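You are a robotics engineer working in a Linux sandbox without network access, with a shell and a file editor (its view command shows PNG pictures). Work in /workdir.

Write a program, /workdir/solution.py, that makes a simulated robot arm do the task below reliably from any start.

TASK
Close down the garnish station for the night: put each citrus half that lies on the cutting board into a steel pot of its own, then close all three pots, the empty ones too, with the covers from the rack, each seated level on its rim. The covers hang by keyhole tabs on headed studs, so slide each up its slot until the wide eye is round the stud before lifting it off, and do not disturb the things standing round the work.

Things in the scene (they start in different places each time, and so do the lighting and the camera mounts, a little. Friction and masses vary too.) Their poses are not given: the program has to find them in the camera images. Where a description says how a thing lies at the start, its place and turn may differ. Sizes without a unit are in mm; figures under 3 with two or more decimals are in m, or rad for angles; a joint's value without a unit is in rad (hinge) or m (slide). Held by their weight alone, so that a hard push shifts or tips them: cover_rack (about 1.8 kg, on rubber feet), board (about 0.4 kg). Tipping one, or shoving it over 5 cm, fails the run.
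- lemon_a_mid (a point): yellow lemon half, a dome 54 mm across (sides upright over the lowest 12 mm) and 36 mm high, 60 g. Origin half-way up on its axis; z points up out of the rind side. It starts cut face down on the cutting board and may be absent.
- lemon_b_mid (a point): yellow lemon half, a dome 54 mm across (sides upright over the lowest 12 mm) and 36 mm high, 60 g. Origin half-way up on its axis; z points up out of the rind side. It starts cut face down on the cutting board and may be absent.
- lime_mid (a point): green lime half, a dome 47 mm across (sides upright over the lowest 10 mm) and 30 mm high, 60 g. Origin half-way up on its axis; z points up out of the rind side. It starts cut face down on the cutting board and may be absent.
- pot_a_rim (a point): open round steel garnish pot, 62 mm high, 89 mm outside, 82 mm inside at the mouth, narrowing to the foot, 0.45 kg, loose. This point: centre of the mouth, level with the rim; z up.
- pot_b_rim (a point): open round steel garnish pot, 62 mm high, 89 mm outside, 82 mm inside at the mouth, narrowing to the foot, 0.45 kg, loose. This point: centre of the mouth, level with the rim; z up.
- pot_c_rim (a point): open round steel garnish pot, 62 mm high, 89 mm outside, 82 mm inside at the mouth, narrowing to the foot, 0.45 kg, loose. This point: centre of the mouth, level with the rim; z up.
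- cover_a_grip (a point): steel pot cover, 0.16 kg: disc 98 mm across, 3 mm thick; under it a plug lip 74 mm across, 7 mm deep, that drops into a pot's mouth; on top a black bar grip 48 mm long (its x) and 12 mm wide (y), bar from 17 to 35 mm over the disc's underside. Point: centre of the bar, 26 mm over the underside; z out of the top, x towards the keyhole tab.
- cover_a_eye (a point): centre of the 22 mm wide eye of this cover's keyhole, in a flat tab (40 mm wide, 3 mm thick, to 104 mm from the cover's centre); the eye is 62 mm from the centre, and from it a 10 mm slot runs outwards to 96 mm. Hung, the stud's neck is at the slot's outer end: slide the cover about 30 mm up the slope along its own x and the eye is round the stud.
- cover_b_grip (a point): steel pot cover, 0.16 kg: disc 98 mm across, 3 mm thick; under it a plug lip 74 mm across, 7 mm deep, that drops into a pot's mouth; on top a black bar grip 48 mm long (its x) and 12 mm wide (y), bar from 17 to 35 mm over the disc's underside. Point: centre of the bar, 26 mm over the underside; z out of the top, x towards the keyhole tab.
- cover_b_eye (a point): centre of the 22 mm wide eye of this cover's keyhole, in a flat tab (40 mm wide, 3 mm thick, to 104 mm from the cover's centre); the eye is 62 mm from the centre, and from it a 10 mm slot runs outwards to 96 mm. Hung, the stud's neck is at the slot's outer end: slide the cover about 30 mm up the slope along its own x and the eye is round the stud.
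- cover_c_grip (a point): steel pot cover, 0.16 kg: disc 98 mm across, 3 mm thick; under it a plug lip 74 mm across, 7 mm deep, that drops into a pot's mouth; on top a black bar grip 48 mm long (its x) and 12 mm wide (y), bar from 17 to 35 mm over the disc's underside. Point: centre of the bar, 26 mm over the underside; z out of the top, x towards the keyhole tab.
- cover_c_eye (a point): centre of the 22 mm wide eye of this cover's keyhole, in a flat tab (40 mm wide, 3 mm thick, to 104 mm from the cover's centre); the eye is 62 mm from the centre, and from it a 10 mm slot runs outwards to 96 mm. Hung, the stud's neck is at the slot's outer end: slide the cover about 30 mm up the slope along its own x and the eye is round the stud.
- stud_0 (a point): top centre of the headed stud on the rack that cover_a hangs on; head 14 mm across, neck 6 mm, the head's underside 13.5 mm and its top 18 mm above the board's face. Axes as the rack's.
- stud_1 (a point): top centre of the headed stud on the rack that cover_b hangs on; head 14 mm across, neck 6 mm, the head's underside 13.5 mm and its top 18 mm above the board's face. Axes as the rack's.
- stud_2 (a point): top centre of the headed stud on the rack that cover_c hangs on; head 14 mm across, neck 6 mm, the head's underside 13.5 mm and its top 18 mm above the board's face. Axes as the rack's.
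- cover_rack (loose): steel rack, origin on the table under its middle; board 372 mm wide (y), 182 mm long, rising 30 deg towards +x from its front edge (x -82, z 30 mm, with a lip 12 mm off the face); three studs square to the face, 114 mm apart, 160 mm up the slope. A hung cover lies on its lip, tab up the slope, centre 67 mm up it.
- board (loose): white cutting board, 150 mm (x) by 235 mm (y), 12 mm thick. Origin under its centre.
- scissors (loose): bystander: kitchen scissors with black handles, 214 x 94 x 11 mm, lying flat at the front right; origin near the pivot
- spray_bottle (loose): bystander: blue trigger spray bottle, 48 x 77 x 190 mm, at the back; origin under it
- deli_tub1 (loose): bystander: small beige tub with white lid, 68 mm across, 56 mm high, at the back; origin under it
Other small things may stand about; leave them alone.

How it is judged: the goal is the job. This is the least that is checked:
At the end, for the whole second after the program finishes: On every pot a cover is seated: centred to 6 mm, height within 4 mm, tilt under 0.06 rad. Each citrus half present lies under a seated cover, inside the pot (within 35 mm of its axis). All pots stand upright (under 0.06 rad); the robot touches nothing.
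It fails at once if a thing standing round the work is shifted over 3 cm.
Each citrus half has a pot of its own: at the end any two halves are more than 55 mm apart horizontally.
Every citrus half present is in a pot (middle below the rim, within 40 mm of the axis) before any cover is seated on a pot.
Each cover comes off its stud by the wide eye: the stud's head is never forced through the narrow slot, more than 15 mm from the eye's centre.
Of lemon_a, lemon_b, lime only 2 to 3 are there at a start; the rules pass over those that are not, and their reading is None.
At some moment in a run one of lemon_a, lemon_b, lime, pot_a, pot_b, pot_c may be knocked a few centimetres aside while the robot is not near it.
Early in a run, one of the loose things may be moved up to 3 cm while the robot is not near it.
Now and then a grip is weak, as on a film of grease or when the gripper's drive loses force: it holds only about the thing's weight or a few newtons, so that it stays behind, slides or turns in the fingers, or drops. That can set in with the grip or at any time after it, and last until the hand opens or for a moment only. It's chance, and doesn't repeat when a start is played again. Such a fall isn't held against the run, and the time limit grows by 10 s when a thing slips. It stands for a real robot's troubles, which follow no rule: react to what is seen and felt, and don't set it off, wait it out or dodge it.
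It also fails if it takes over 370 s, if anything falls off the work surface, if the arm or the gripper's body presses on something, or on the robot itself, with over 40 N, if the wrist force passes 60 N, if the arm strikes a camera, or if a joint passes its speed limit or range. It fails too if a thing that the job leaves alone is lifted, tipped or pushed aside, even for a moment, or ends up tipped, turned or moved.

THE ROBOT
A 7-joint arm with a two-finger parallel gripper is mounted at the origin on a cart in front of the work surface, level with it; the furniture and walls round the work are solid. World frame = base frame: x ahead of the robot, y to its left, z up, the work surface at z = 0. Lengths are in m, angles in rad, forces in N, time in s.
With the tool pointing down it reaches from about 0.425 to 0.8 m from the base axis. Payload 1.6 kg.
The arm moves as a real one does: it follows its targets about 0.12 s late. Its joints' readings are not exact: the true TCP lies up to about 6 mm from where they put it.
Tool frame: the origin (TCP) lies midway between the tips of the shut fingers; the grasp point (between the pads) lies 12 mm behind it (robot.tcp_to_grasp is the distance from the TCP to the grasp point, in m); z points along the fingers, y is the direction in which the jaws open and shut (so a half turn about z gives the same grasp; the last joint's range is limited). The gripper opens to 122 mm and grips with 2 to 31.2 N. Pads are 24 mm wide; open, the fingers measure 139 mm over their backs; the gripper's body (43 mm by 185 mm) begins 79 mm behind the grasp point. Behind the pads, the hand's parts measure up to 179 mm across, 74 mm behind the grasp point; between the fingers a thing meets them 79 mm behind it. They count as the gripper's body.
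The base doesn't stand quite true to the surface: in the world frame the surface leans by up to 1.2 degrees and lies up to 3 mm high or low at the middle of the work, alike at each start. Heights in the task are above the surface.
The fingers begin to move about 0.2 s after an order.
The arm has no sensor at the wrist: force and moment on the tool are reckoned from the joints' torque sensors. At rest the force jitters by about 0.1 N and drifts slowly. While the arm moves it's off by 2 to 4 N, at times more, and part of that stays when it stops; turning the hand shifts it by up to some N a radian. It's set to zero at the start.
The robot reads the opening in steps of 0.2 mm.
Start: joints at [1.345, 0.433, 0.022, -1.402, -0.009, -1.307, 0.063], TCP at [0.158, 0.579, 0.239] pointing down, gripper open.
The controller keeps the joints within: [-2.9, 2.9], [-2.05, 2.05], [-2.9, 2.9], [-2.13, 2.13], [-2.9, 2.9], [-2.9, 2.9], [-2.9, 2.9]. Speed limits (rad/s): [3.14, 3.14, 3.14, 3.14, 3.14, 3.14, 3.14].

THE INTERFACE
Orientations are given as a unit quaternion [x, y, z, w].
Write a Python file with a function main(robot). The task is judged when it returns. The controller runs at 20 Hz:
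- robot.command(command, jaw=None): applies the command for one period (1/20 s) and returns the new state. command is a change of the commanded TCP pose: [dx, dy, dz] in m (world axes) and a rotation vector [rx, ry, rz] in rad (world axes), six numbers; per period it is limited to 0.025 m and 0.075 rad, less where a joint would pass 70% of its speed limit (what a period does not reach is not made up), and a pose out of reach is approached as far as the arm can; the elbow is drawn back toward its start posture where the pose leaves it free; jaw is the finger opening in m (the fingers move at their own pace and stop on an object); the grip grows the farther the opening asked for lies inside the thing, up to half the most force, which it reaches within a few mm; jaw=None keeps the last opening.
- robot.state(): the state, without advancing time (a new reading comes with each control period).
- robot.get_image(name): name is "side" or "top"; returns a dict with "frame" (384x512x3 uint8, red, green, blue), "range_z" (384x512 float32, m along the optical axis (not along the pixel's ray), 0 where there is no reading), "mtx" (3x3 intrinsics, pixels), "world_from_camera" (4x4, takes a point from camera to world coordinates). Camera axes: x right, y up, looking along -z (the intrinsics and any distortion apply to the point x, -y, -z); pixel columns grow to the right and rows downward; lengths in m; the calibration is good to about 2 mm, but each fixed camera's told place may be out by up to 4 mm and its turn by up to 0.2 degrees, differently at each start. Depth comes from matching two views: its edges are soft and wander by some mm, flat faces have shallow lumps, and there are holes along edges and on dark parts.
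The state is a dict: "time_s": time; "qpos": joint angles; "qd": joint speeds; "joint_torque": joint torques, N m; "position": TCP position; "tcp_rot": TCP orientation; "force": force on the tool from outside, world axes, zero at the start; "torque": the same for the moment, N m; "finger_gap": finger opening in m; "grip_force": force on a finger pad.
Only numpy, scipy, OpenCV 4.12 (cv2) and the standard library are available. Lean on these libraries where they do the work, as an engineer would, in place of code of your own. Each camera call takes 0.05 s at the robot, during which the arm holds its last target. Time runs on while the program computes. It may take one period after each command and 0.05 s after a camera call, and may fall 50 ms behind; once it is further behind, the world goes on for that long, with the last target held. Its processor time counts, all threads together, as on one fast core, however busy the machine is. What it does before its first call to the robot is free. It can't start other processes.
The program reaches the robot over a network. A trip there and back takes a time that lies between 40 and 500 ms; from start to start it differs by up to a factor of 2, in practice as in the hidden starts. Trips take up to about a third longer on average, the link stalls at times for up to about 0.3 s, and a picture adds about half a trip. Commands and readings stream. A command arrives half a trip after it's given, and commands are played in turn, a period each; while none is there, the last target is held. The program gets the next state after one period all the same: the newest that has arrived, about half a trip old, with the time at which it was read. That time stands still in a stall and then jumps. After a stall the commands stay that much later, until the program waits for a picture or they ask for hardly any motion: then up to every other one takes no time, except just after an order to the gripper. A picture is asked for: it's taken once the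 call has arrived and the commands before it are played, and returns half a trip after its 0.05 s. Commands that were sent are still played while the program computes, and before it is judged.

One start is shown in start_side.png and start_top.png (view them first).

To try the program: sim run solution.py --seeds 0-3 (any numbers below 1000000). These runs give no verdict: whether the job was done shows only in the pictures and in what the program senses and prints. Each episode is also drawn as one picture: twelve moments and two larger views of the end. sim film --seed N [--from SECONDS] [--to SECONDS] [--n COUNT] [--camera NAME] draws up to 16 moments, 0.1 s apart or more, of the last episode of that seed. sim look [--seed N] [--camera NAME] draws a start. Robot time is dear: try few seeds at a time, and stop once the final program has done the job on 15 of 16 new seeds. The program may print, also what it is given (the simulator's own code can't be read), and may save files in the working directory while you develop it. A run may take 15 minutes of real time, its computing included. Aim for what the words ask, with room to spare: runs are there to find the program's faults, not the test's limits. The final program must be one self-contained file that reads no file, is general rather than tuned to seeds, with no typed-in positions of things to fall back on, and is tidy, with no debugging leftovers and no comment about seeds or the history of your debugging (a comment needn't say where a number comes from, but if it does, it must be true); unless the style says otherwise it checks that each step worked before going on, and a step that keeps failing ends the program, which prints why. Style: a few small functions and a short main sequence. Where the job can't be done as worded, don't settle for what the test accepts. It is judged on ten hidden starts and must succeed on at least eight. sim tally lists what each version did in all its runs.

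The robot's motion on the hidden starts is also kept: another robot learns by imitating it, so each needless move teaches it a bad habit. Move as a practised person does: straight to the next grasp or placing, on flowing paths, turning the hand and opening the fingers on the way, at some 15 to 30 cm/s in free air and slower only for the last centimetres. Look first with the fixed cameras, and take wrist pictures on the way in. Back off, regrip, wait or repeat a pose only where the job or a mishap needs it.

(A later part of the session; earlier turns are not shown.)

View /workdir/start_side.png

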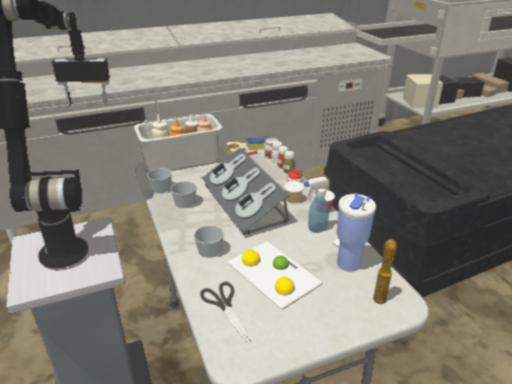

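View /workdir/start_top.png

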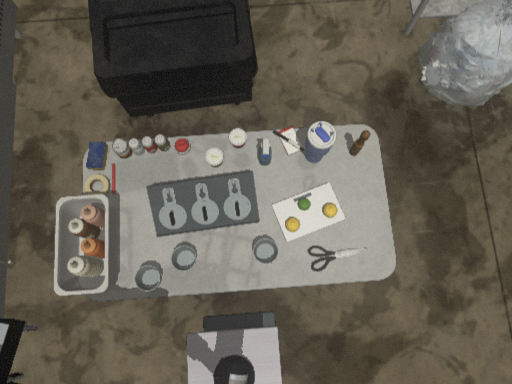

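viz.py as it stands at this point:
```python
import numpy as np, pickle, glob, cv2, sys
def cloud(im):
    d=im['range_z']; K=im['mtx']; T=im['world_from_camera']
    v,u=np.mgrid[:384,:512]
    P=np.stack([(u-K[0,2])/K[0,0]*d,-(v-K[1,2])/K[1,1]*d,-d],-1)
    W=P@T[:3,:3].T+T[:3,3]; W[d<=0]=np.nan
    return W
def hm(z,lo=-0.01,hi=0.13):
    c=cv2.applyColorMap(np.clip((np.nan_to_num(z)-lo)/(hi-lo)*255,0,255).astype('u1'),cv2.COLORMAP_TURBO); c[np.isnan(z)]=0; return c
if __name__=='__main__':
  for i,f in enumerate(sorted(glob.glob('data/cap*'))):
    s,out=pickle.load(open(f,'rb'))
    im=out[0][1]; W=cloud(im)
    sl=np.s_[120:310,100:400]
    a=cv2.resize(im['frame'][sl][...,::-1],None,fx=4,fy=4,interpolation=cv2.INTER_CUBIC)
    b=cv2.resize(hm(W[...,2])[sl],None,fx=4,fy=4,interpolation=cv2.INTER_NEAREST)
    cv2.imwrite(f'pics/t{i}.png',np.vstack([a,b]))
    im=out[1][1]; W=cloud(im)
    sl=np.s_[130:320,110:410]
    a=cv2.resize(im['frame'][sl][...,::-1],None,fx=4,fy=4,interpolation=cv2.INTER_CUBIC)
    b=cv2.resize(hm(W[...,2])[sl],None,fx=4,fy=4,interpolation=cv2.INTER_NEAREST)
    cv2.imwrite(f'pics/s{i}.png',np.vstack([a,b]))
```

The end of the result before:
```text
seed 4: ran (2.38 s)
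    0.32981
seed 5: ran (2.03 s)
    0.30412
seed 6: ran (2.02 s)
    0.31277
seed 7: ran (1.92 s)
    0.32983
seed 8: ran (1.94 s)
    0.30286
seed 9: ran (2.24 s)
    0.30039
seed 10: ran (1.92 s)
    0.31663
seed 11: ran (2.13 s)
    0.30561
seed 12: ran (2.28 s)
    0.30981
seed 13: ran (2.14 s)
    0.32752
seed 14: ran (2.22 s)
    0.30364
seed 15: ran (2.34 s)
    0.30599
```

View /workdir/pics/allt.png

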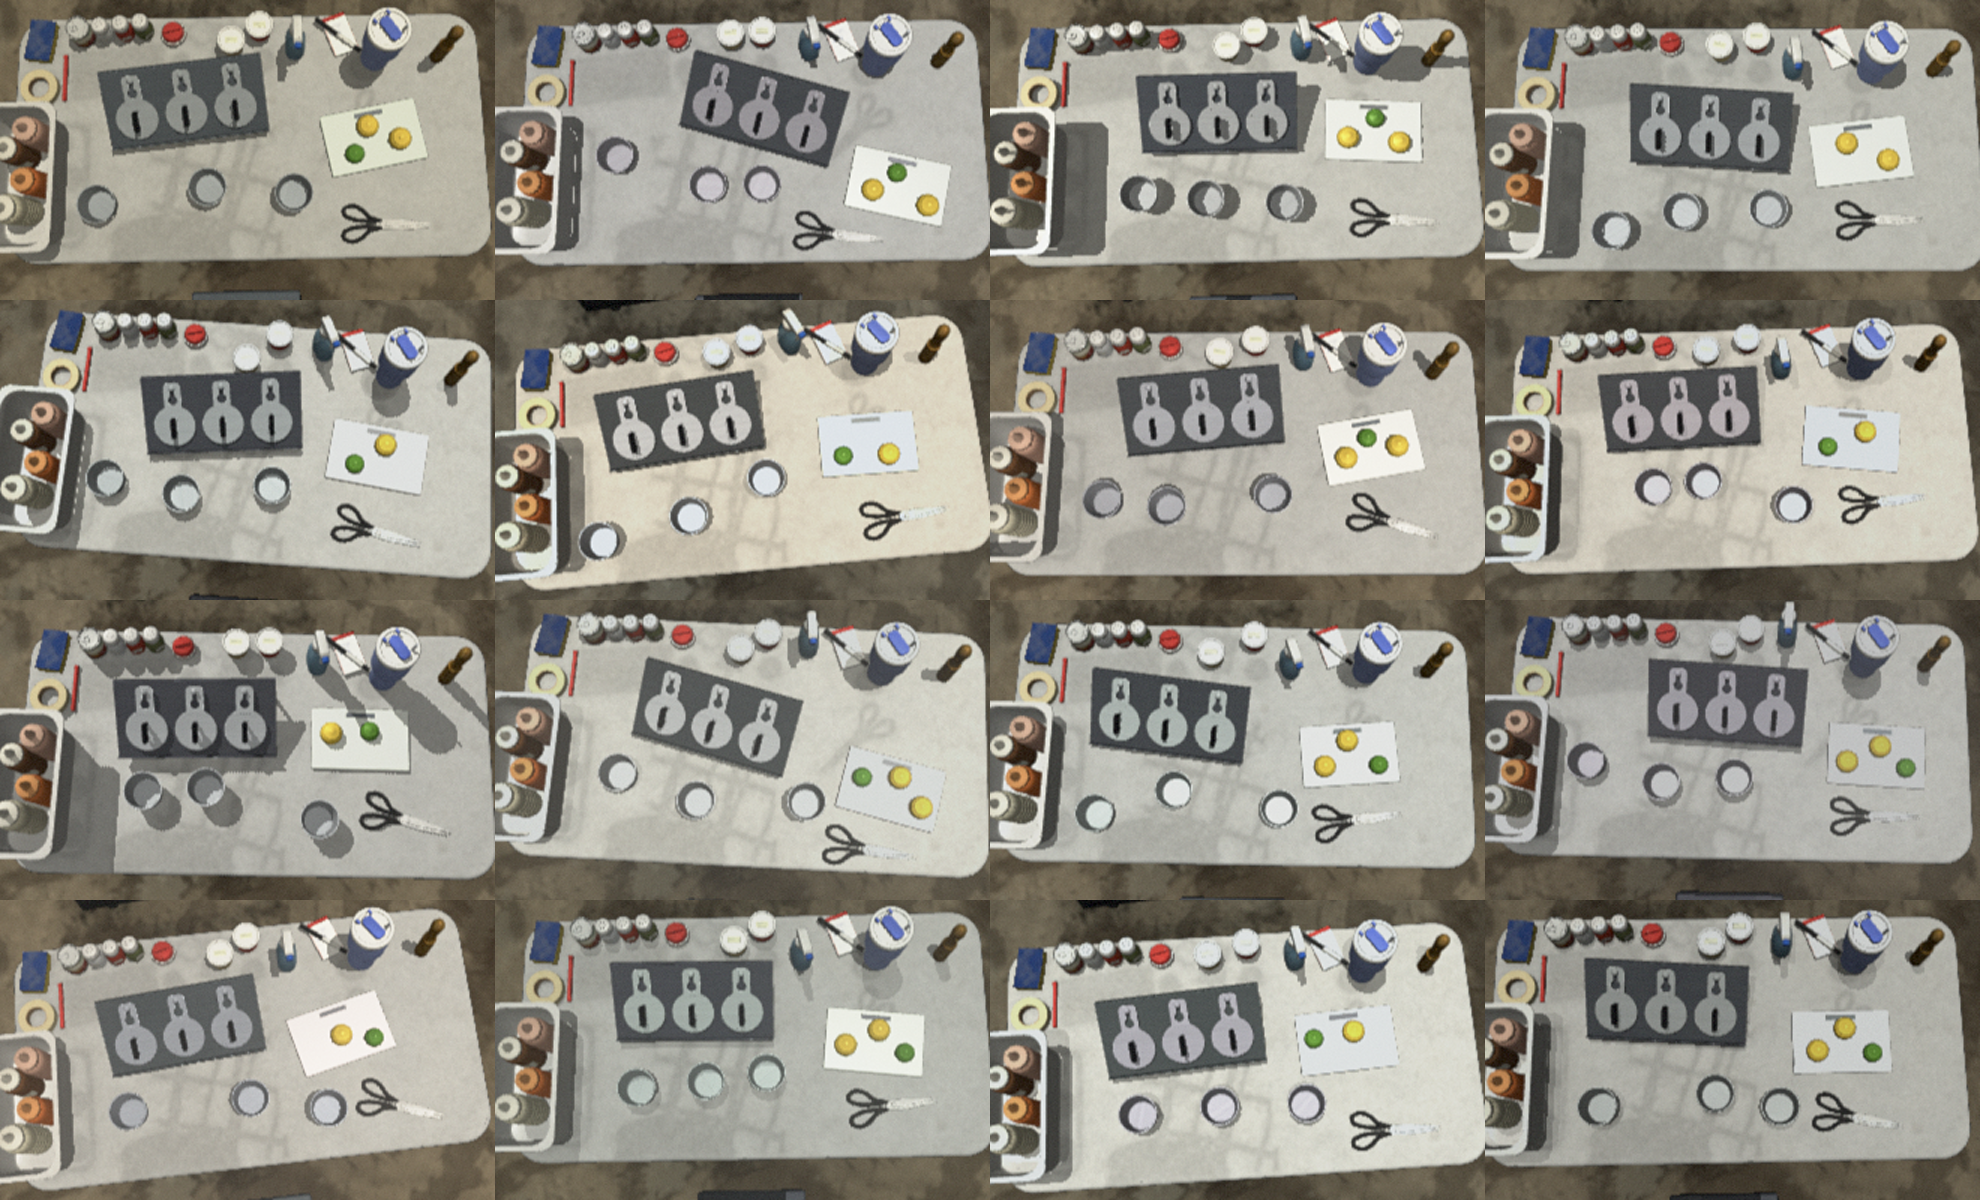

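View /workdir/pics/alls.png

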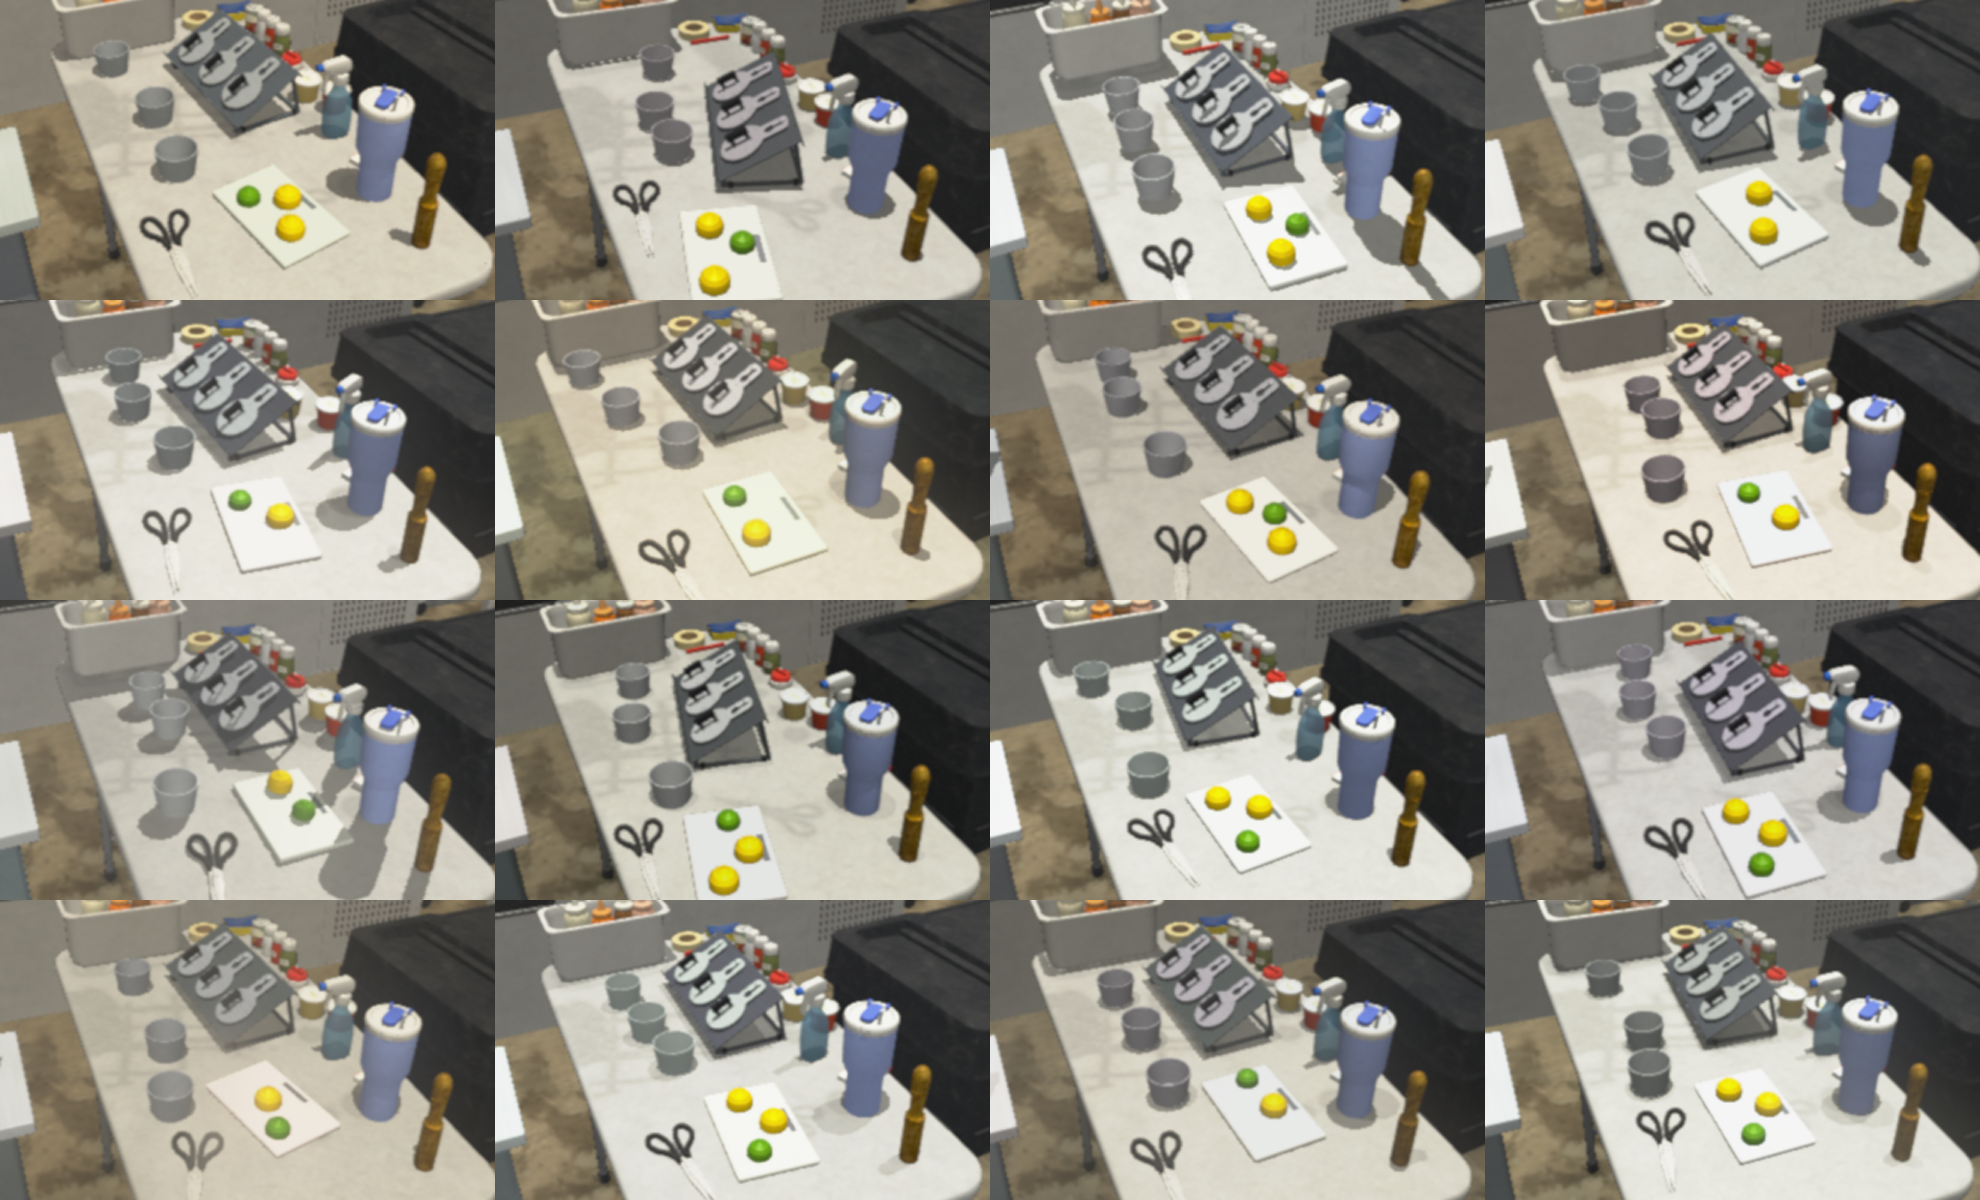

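```bash
cd /workdir; cat > exp1.py <<'E'
import numpy as np, pickle
from scipy.spatial.transform import Rotation as R
def down(yaw,tilt=0): return R.from_euler('z',yaw)*R.from_euler('y',-tilt)*R.from_euler('x',np.pi)
def main(robot):
    s=robot.state(); log=[]; ims=[]
    cur=[s['position'].copy(),R.from_quat(s['tcp_rot'])]
    def step(p,r,jaw=None):
        s=robot.command(np.r_[p-cur[0],(r*cur[1].inv()).as_rotvec()],jaw); cur[:]=[p,r]; log.append((p,r.as_quat(),s)); return s
    def move(p,r,jaw=None):
        p=np.array(p,float); p0,r0=cur; rv=(r*r0.inv()).as_rotvec()
        n=int(max(np.linalg.norm(p-p0)/0.2,np.linalg.norm(rv)/0.7,0.5)*20)
        for i in range(1,n+1):
            t=i/n; t=t*t*(3-2*t); step(p0+(p-p0)*t,R.from_rotvec(rv*t)*r0,jaw)
    def shot():
        for i in range(14): s=step(*cur)
        print(cur[0], (s['position']-cur[0])*1e3, (R.from_quat(s['tcp_rot'])*cur[1].inv()).as_rotvec().round(4), s['qpos'].round(2), s['force'].round(1), s['finger_gap'])
        ims.append((s,robot.get_image('top'),robot.get_image('side')))
    shot()
    move([0.25,0.55,0.32],down(1.1))
    move([0.48,0.30,0.32],down(0.5))
    move([0.48,0.30,0.14],down(0.0),0.06); shot()
    move([0.45,0.0,0.12],down(0.0),0.012); shot()
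    move([0.45,0.0,0.12],down(-1.2),0.054); shot()
    move([0.58,-0.3,0.12],down(0.0),0.08); shot()
    move([0.58,-0.3,0.12],down(-1.2),0.08); shot()
    move([0.58,-0.05,0.2],down(0.0,0.52),0.04); shot()
    move([0.58,0.2,0.2],down(0.0,0.52),0.04); shot()
    move([0.43,0.1,0.12],down(1.2),0.04); shot()
    pickle.dump((log,ims),open('data/exp1_%.5f.pkl'%ims[0][1]['world_from_camera'][0,3],'wb'))
E
sim run exp1.py --seeds 0; python3 - <<'E'
from viz import *
s,out=pickle.load(open(sorted(glob.glob('data/cap*'))[0],'rb'))
W=cloud(out[0][1]); 
m=(W[...,1]>0.45)&(W[...,1]<0.7)&(W[...,0]>0.3)&(W[...,0]<0.7)&(W[...,2]>0.05)&(W[...,2]<0.24)
print(np.percentile(W[m][:,2],[50,90,99]), W[m].min(0))
log,ims=pickle.load(open(glob.glob('data/exp1*')[0],'rb'))
def proj(im,p):
    T=im['world_from_camera'];K=im['mtx'];c=(p-T[:3,3])@T[:3,:3]; return K[0,0]*c[0]/-c[2]+K[0,2],K[1,1]*c[1]/c[2]+K[1,2]
rows=[[],[]]
for s,t,sd in ims:
    for k,im in enumerate((t,sd)):
        u,v=proj(im,s['position']+[0,0,0.05]); 
        c=cv2.getRectSubPix(np.ascontiguousarray(im['frame'][...,::-1]),(100,100),(round(u)+.5,round(v)+.5)); rows[k].append(cv2.resize(c,None,fx=6,fy=6,interpolation=cv2.INTER_CUBIC))
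for k in (0,1): cv2.imwrite(f'pics/g{k}.png',np.vstack([np.hstack(rows[k][i:i+3]) for i in (0,3,6)]))
E
```

View /workdir/pics/g0.png

View /workdir/pics/g1.png

```text
seed 0: ran (31.94 s)
  peaks (forces smoothed over 0.04 s; joint_speed as a share of its limit): {'wrist_N': 2.43, 'joint_speed': 0.48}
  printed:
    [0.1525894  0.57999317 0.23809662] [-0.61730824 -0.30434521  0.08456477] [-0.0013  0.0004  0.001 ] [ 1.35  0.43  0.03 -1.4  -0.01 -1.31  0.06] [-0.5 -1.   0. ] 0.122012
    [0.48 0.3  0.14] [ 4.60672872  0.44382776 -0.49999111] [-0.0061 -0.0008 -0.0022] [ 0.76  0.5  -0.2  -1.59  0.1  -1.06  0.53] [ 3.9 -6.1 -0.1] 0.059972
    [0.45 0.   0.12] [ 4.80651989 -2.36562163  0.95814252] [-0.0046 -0.0024 -0.0081] [ 0.27  0.32 -0.24 -1.92  0.09 -0.91 -0.01] [ 3.7 -6.   0.6] 0.012032
    [0.45 0.   0.12] [ 4.27981422 -0.76713752  0.78334099] [-0.0029  0.0037 -0.0044] [ 0.39  0.36 -0.4  -1.89  0.17 -0.92  1.11] [  1.5 -11.7  -1.8] 0.053956
    [ 0.58 -0.3   0.12] [ 3.81473621 -1.30456771  1.00725735] [-0.0047 -0.001  -0.0048] [-0.43  0.63  0.02 -1.39 -0.01 -1.12 -0.41] [ 3.9 -6.6 -0.6] 0.08008799999999999
    [ 0.58 -0.3   0.12] [ 6.75571213 -1.14973784 -1.38049507] [-0.0037  0.0055 -0.0037] [-0.33  0.67 -0.16 -1.35  0.1  -1.14  0.71] [  1.2 -12.7  -0.7] 0.08008799999999999
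    [ 0.58 -0.05  0.2 ] [ 3.93654467 -0.09998758  2.82415711] [-0.0026 -0.005  -0.0045] [-0.1   0.18  0.07 -1.97 -0.   -0.47 -0.02] [ 3.9 -4.7  2.3] 0.040043999999999996
    [0.58 0.2  0.2 ] [ 5.15338756 -1.82936557  0.51652304] [-0.0019 -0.002  -0.0085] [ 0.58  0.29 -0.1  -1.87 -0.41 -0.55  0.8 ] [ 3.7 -5.4  2.4] 0.040043999999999996
    [0.43 0.1  0.12] [ 6.72736468 -1.0066085   1.92322991] [ 0.0007 -0.0104 -0.0041] [ 0.21  0.24  0.11 -2.   -0.04 -0.89 -0.86] [-0.   0.1 -0.5] 0.040043999999999996
seed 0 drawn, picture: /workdir/pics/film_17_0.png
1 run
[0.1254284  0.16168268 0.18963222] [0.313309   0.45006391 0.05001183]
```

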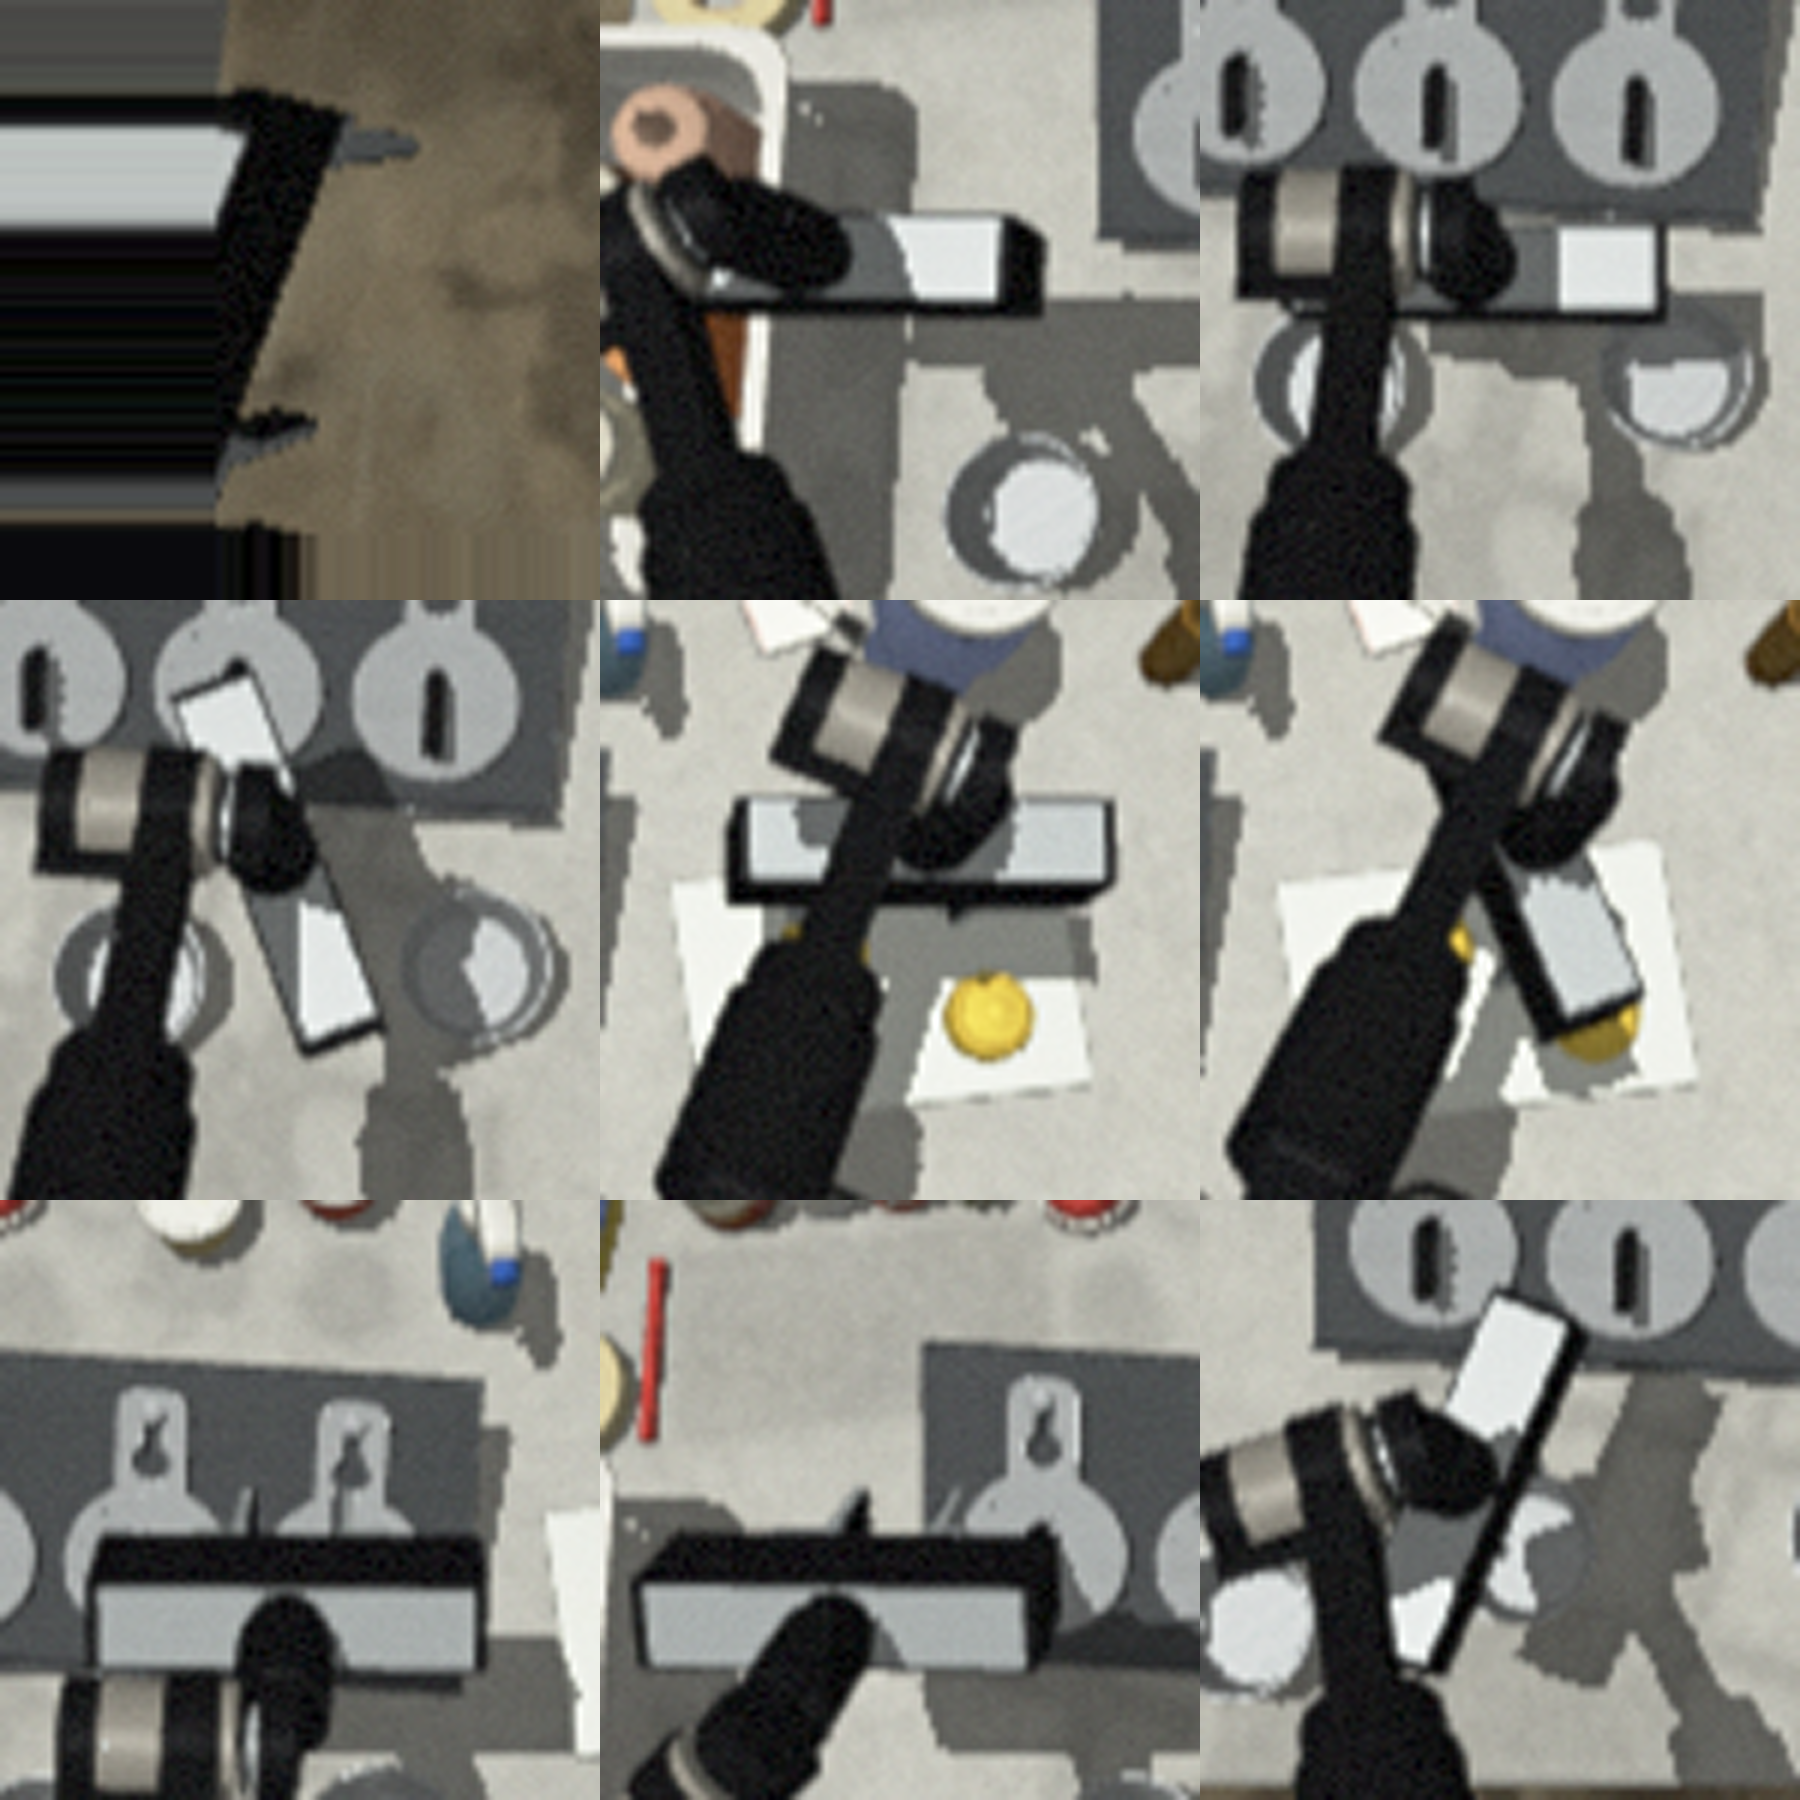

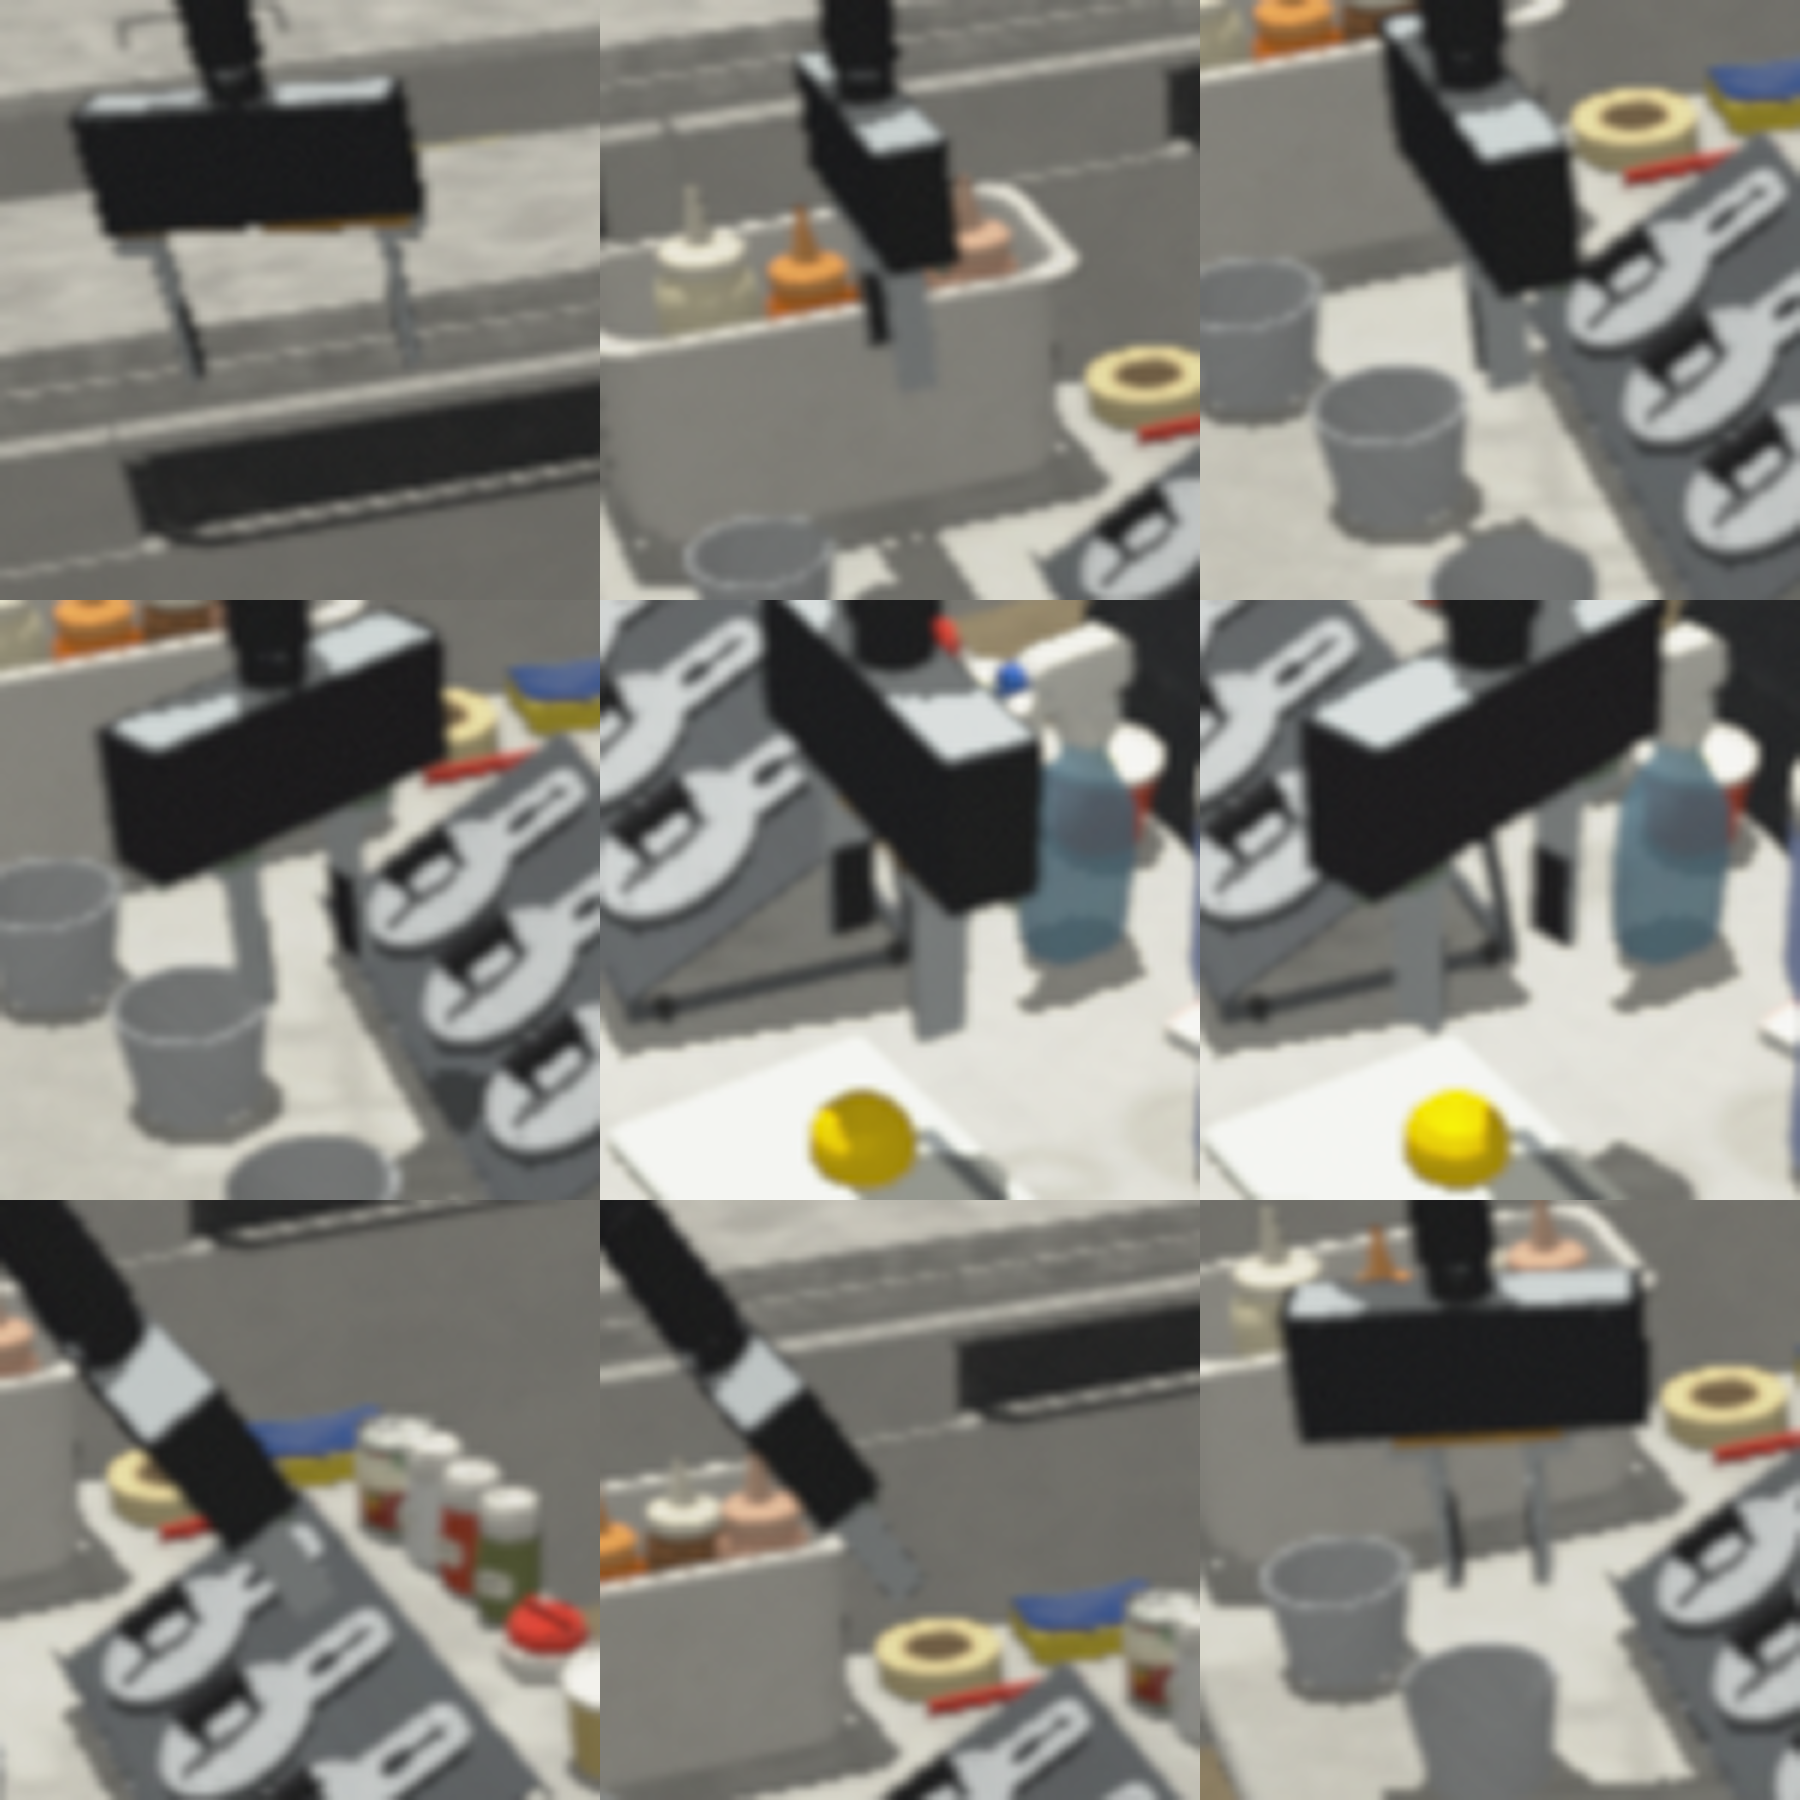

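```bash
cd /workdir; cat > plot.py <<'E'
import numpy as np, cv2
def plot(series,fn,w=1600,h=260):
    out=[]
    for name,Y in series:
        Y=np.array(Y,float); Y=Y.reshape(len(Y),-1); im=np.full((h,w,3),255,'u1'); lo,hi=np.nanmin(Y),np.nanmax(Y); hi+=1e-9
        for t in np.linspace(lo,hi,6):
            y=int(h-10-(t-lo)/(hi-lo)*(h-20)); cv2.line(im,(0,y),(w,y),(220,220,220)); cv2.putText(im,'%.2f'%t,(0,y+4),0,0.4,(0,0,0))
        for i in range(0,len(Y),max(20,len(Y)//400*20)):
            x=int(50+i/len(Y)*(w-60)); cv2.line(im,(x,0),(x,h),(235,235,235)); cv2.putText(im,str(i),(x,h-2),0,0.35,(0,0,0))
        for k in range(Y.shape[1]):
            pts=np.c_[50+np.arange(len(Y))/len(Y)*(w-60),h-10-(Y[:,k]-lo)/(hi-lo)*(h-20)].astype('i4')
            cv2.polylines(im,[pts],False,[(0,0,255),(0,160,0),(255,0,0),(0,0,0),(200,0,200),(0,180,180),(180,180,0)][k],1,cv2.LINE_AA)
        cv2.putText(im,name,(60,15),0,0.6,(0,0,0)); out.append(im)
    cv2.imwrite(fn,np.vstack(out))
E
python3 - <<'E'
from viz import *; from plot import plot
log,ims=pickle.load(open(glob.glob('data/exp1*')[0],'rb'))
P=np.array([l[0] for l in log]); Q=np.array([l[2]['position'] for l in log]); t=np.array([l[2]['time_s'] for l in log])
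for k in range(3,12): print(k,np.std(Q[k:]-P[:-k],0))
plot([('err',np.clip((Q-P)*1e3,-10,10)),('p',Q),('f',[l[2]['force'] for l in log]),('q',[l[2]['qpos'] for l in log]),('dt',np.diff(t)),('gap',[l[2]['finger_gap'] for l in log])],'pics/p.png')
from scipy.optimize import least_squares
from scipy.spatial.transform import Rotation as R
q=np.array([l[2]['qpos'] for l in log])[::5]; RR=R.from_quat([l[2]['tcp_rot'] for l in log][::5])
def fk(x,q,sg):
    Rm=np.tile(np.eye(3),(len(q),1,1)); p=np.zeros((len(q),3))
    for j in range(7):
        p=p+Rm@x[3*j:3*j+3]; ax=np.array([0,0,1.]) if j%2==0 else np.array([0,1.,0])
        Rm=Rm@R.from_rotvec(q[:,j,None]*ax*sg[j]).as_matrix()
    return p+Rm@x[21:24],Rm
import itertools
best=[]
for sg in itertools.product([1,-1],repeat=7):
    p,Rm=fk(np.zeros(24),q,sg); d=R.from_matrix(Rm).inv()*RR; best.append(((d*d.mean().inv()).magnitude().mean(),sg,d.mean().as_rotvec()))
best.sort(key=lambda b:b[0]); print(best[:2]); sg=best[0][1]
r=least_squares(lambda x:np.r_[(fk(x,q,sg)[0]-Q[::5]).ravel(),x*1e-5],np.zeros(24)); print(r.x.reshape(8,3).round(4),np.abs(r.fun).max())
print(fk(r.x,np.array([[1.345, 0.433, 0.022, -1.402, -0.009, -1.307, 0.063]]),sg)[0])
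E
```

View /workdir/pics/p.png

```text
3 [0.02084823 0.03418888 0.01617267]
4 [0.01802658 0.02863316 0.01370373]
5 [0.01518611 0.02301881 0.01117219]
6 [0.01235811 0.01738017 0.00860406]
7 [0.00960721 0.01179797 0.00605566]
8 [0.00708593 0.00659016 0.00370683]
9 [0.00521173 0.00404621 0.00243251]
10 [0.00485905 0.00767562 0.00366952]
11 [0.00629576 0.01308439 0.0060163 ]
[(np.float64(1.7034369234447316e-16), (1, 1, 1, -1, 1, -1, 1), array([9.48898841e-18, 0.00000000e+00, 3.14159265e+00])), (np.float64(0.1929402927325034), (1, 1, 1, -1, -1, -1, 1), array([0.02947852, 0.05244514, 3.12287015]))]
[[ 0.     -0.      0.102 ]
 [ 0.      0.0324  0.102 ]
 [ 0.      0.0324  0.2459]
 [ 0.     -0.0315  0.2459]
 [-0.     -0.0315  0.2026]
 [ 0.     -0.0173  0.2026]
 [ 0.     -0.0174  0.1528]
 [-0.      0.      0.1528]] 2.4594500001555943e-06
[[0.15757953 0.57880527 0.23840765]]
```

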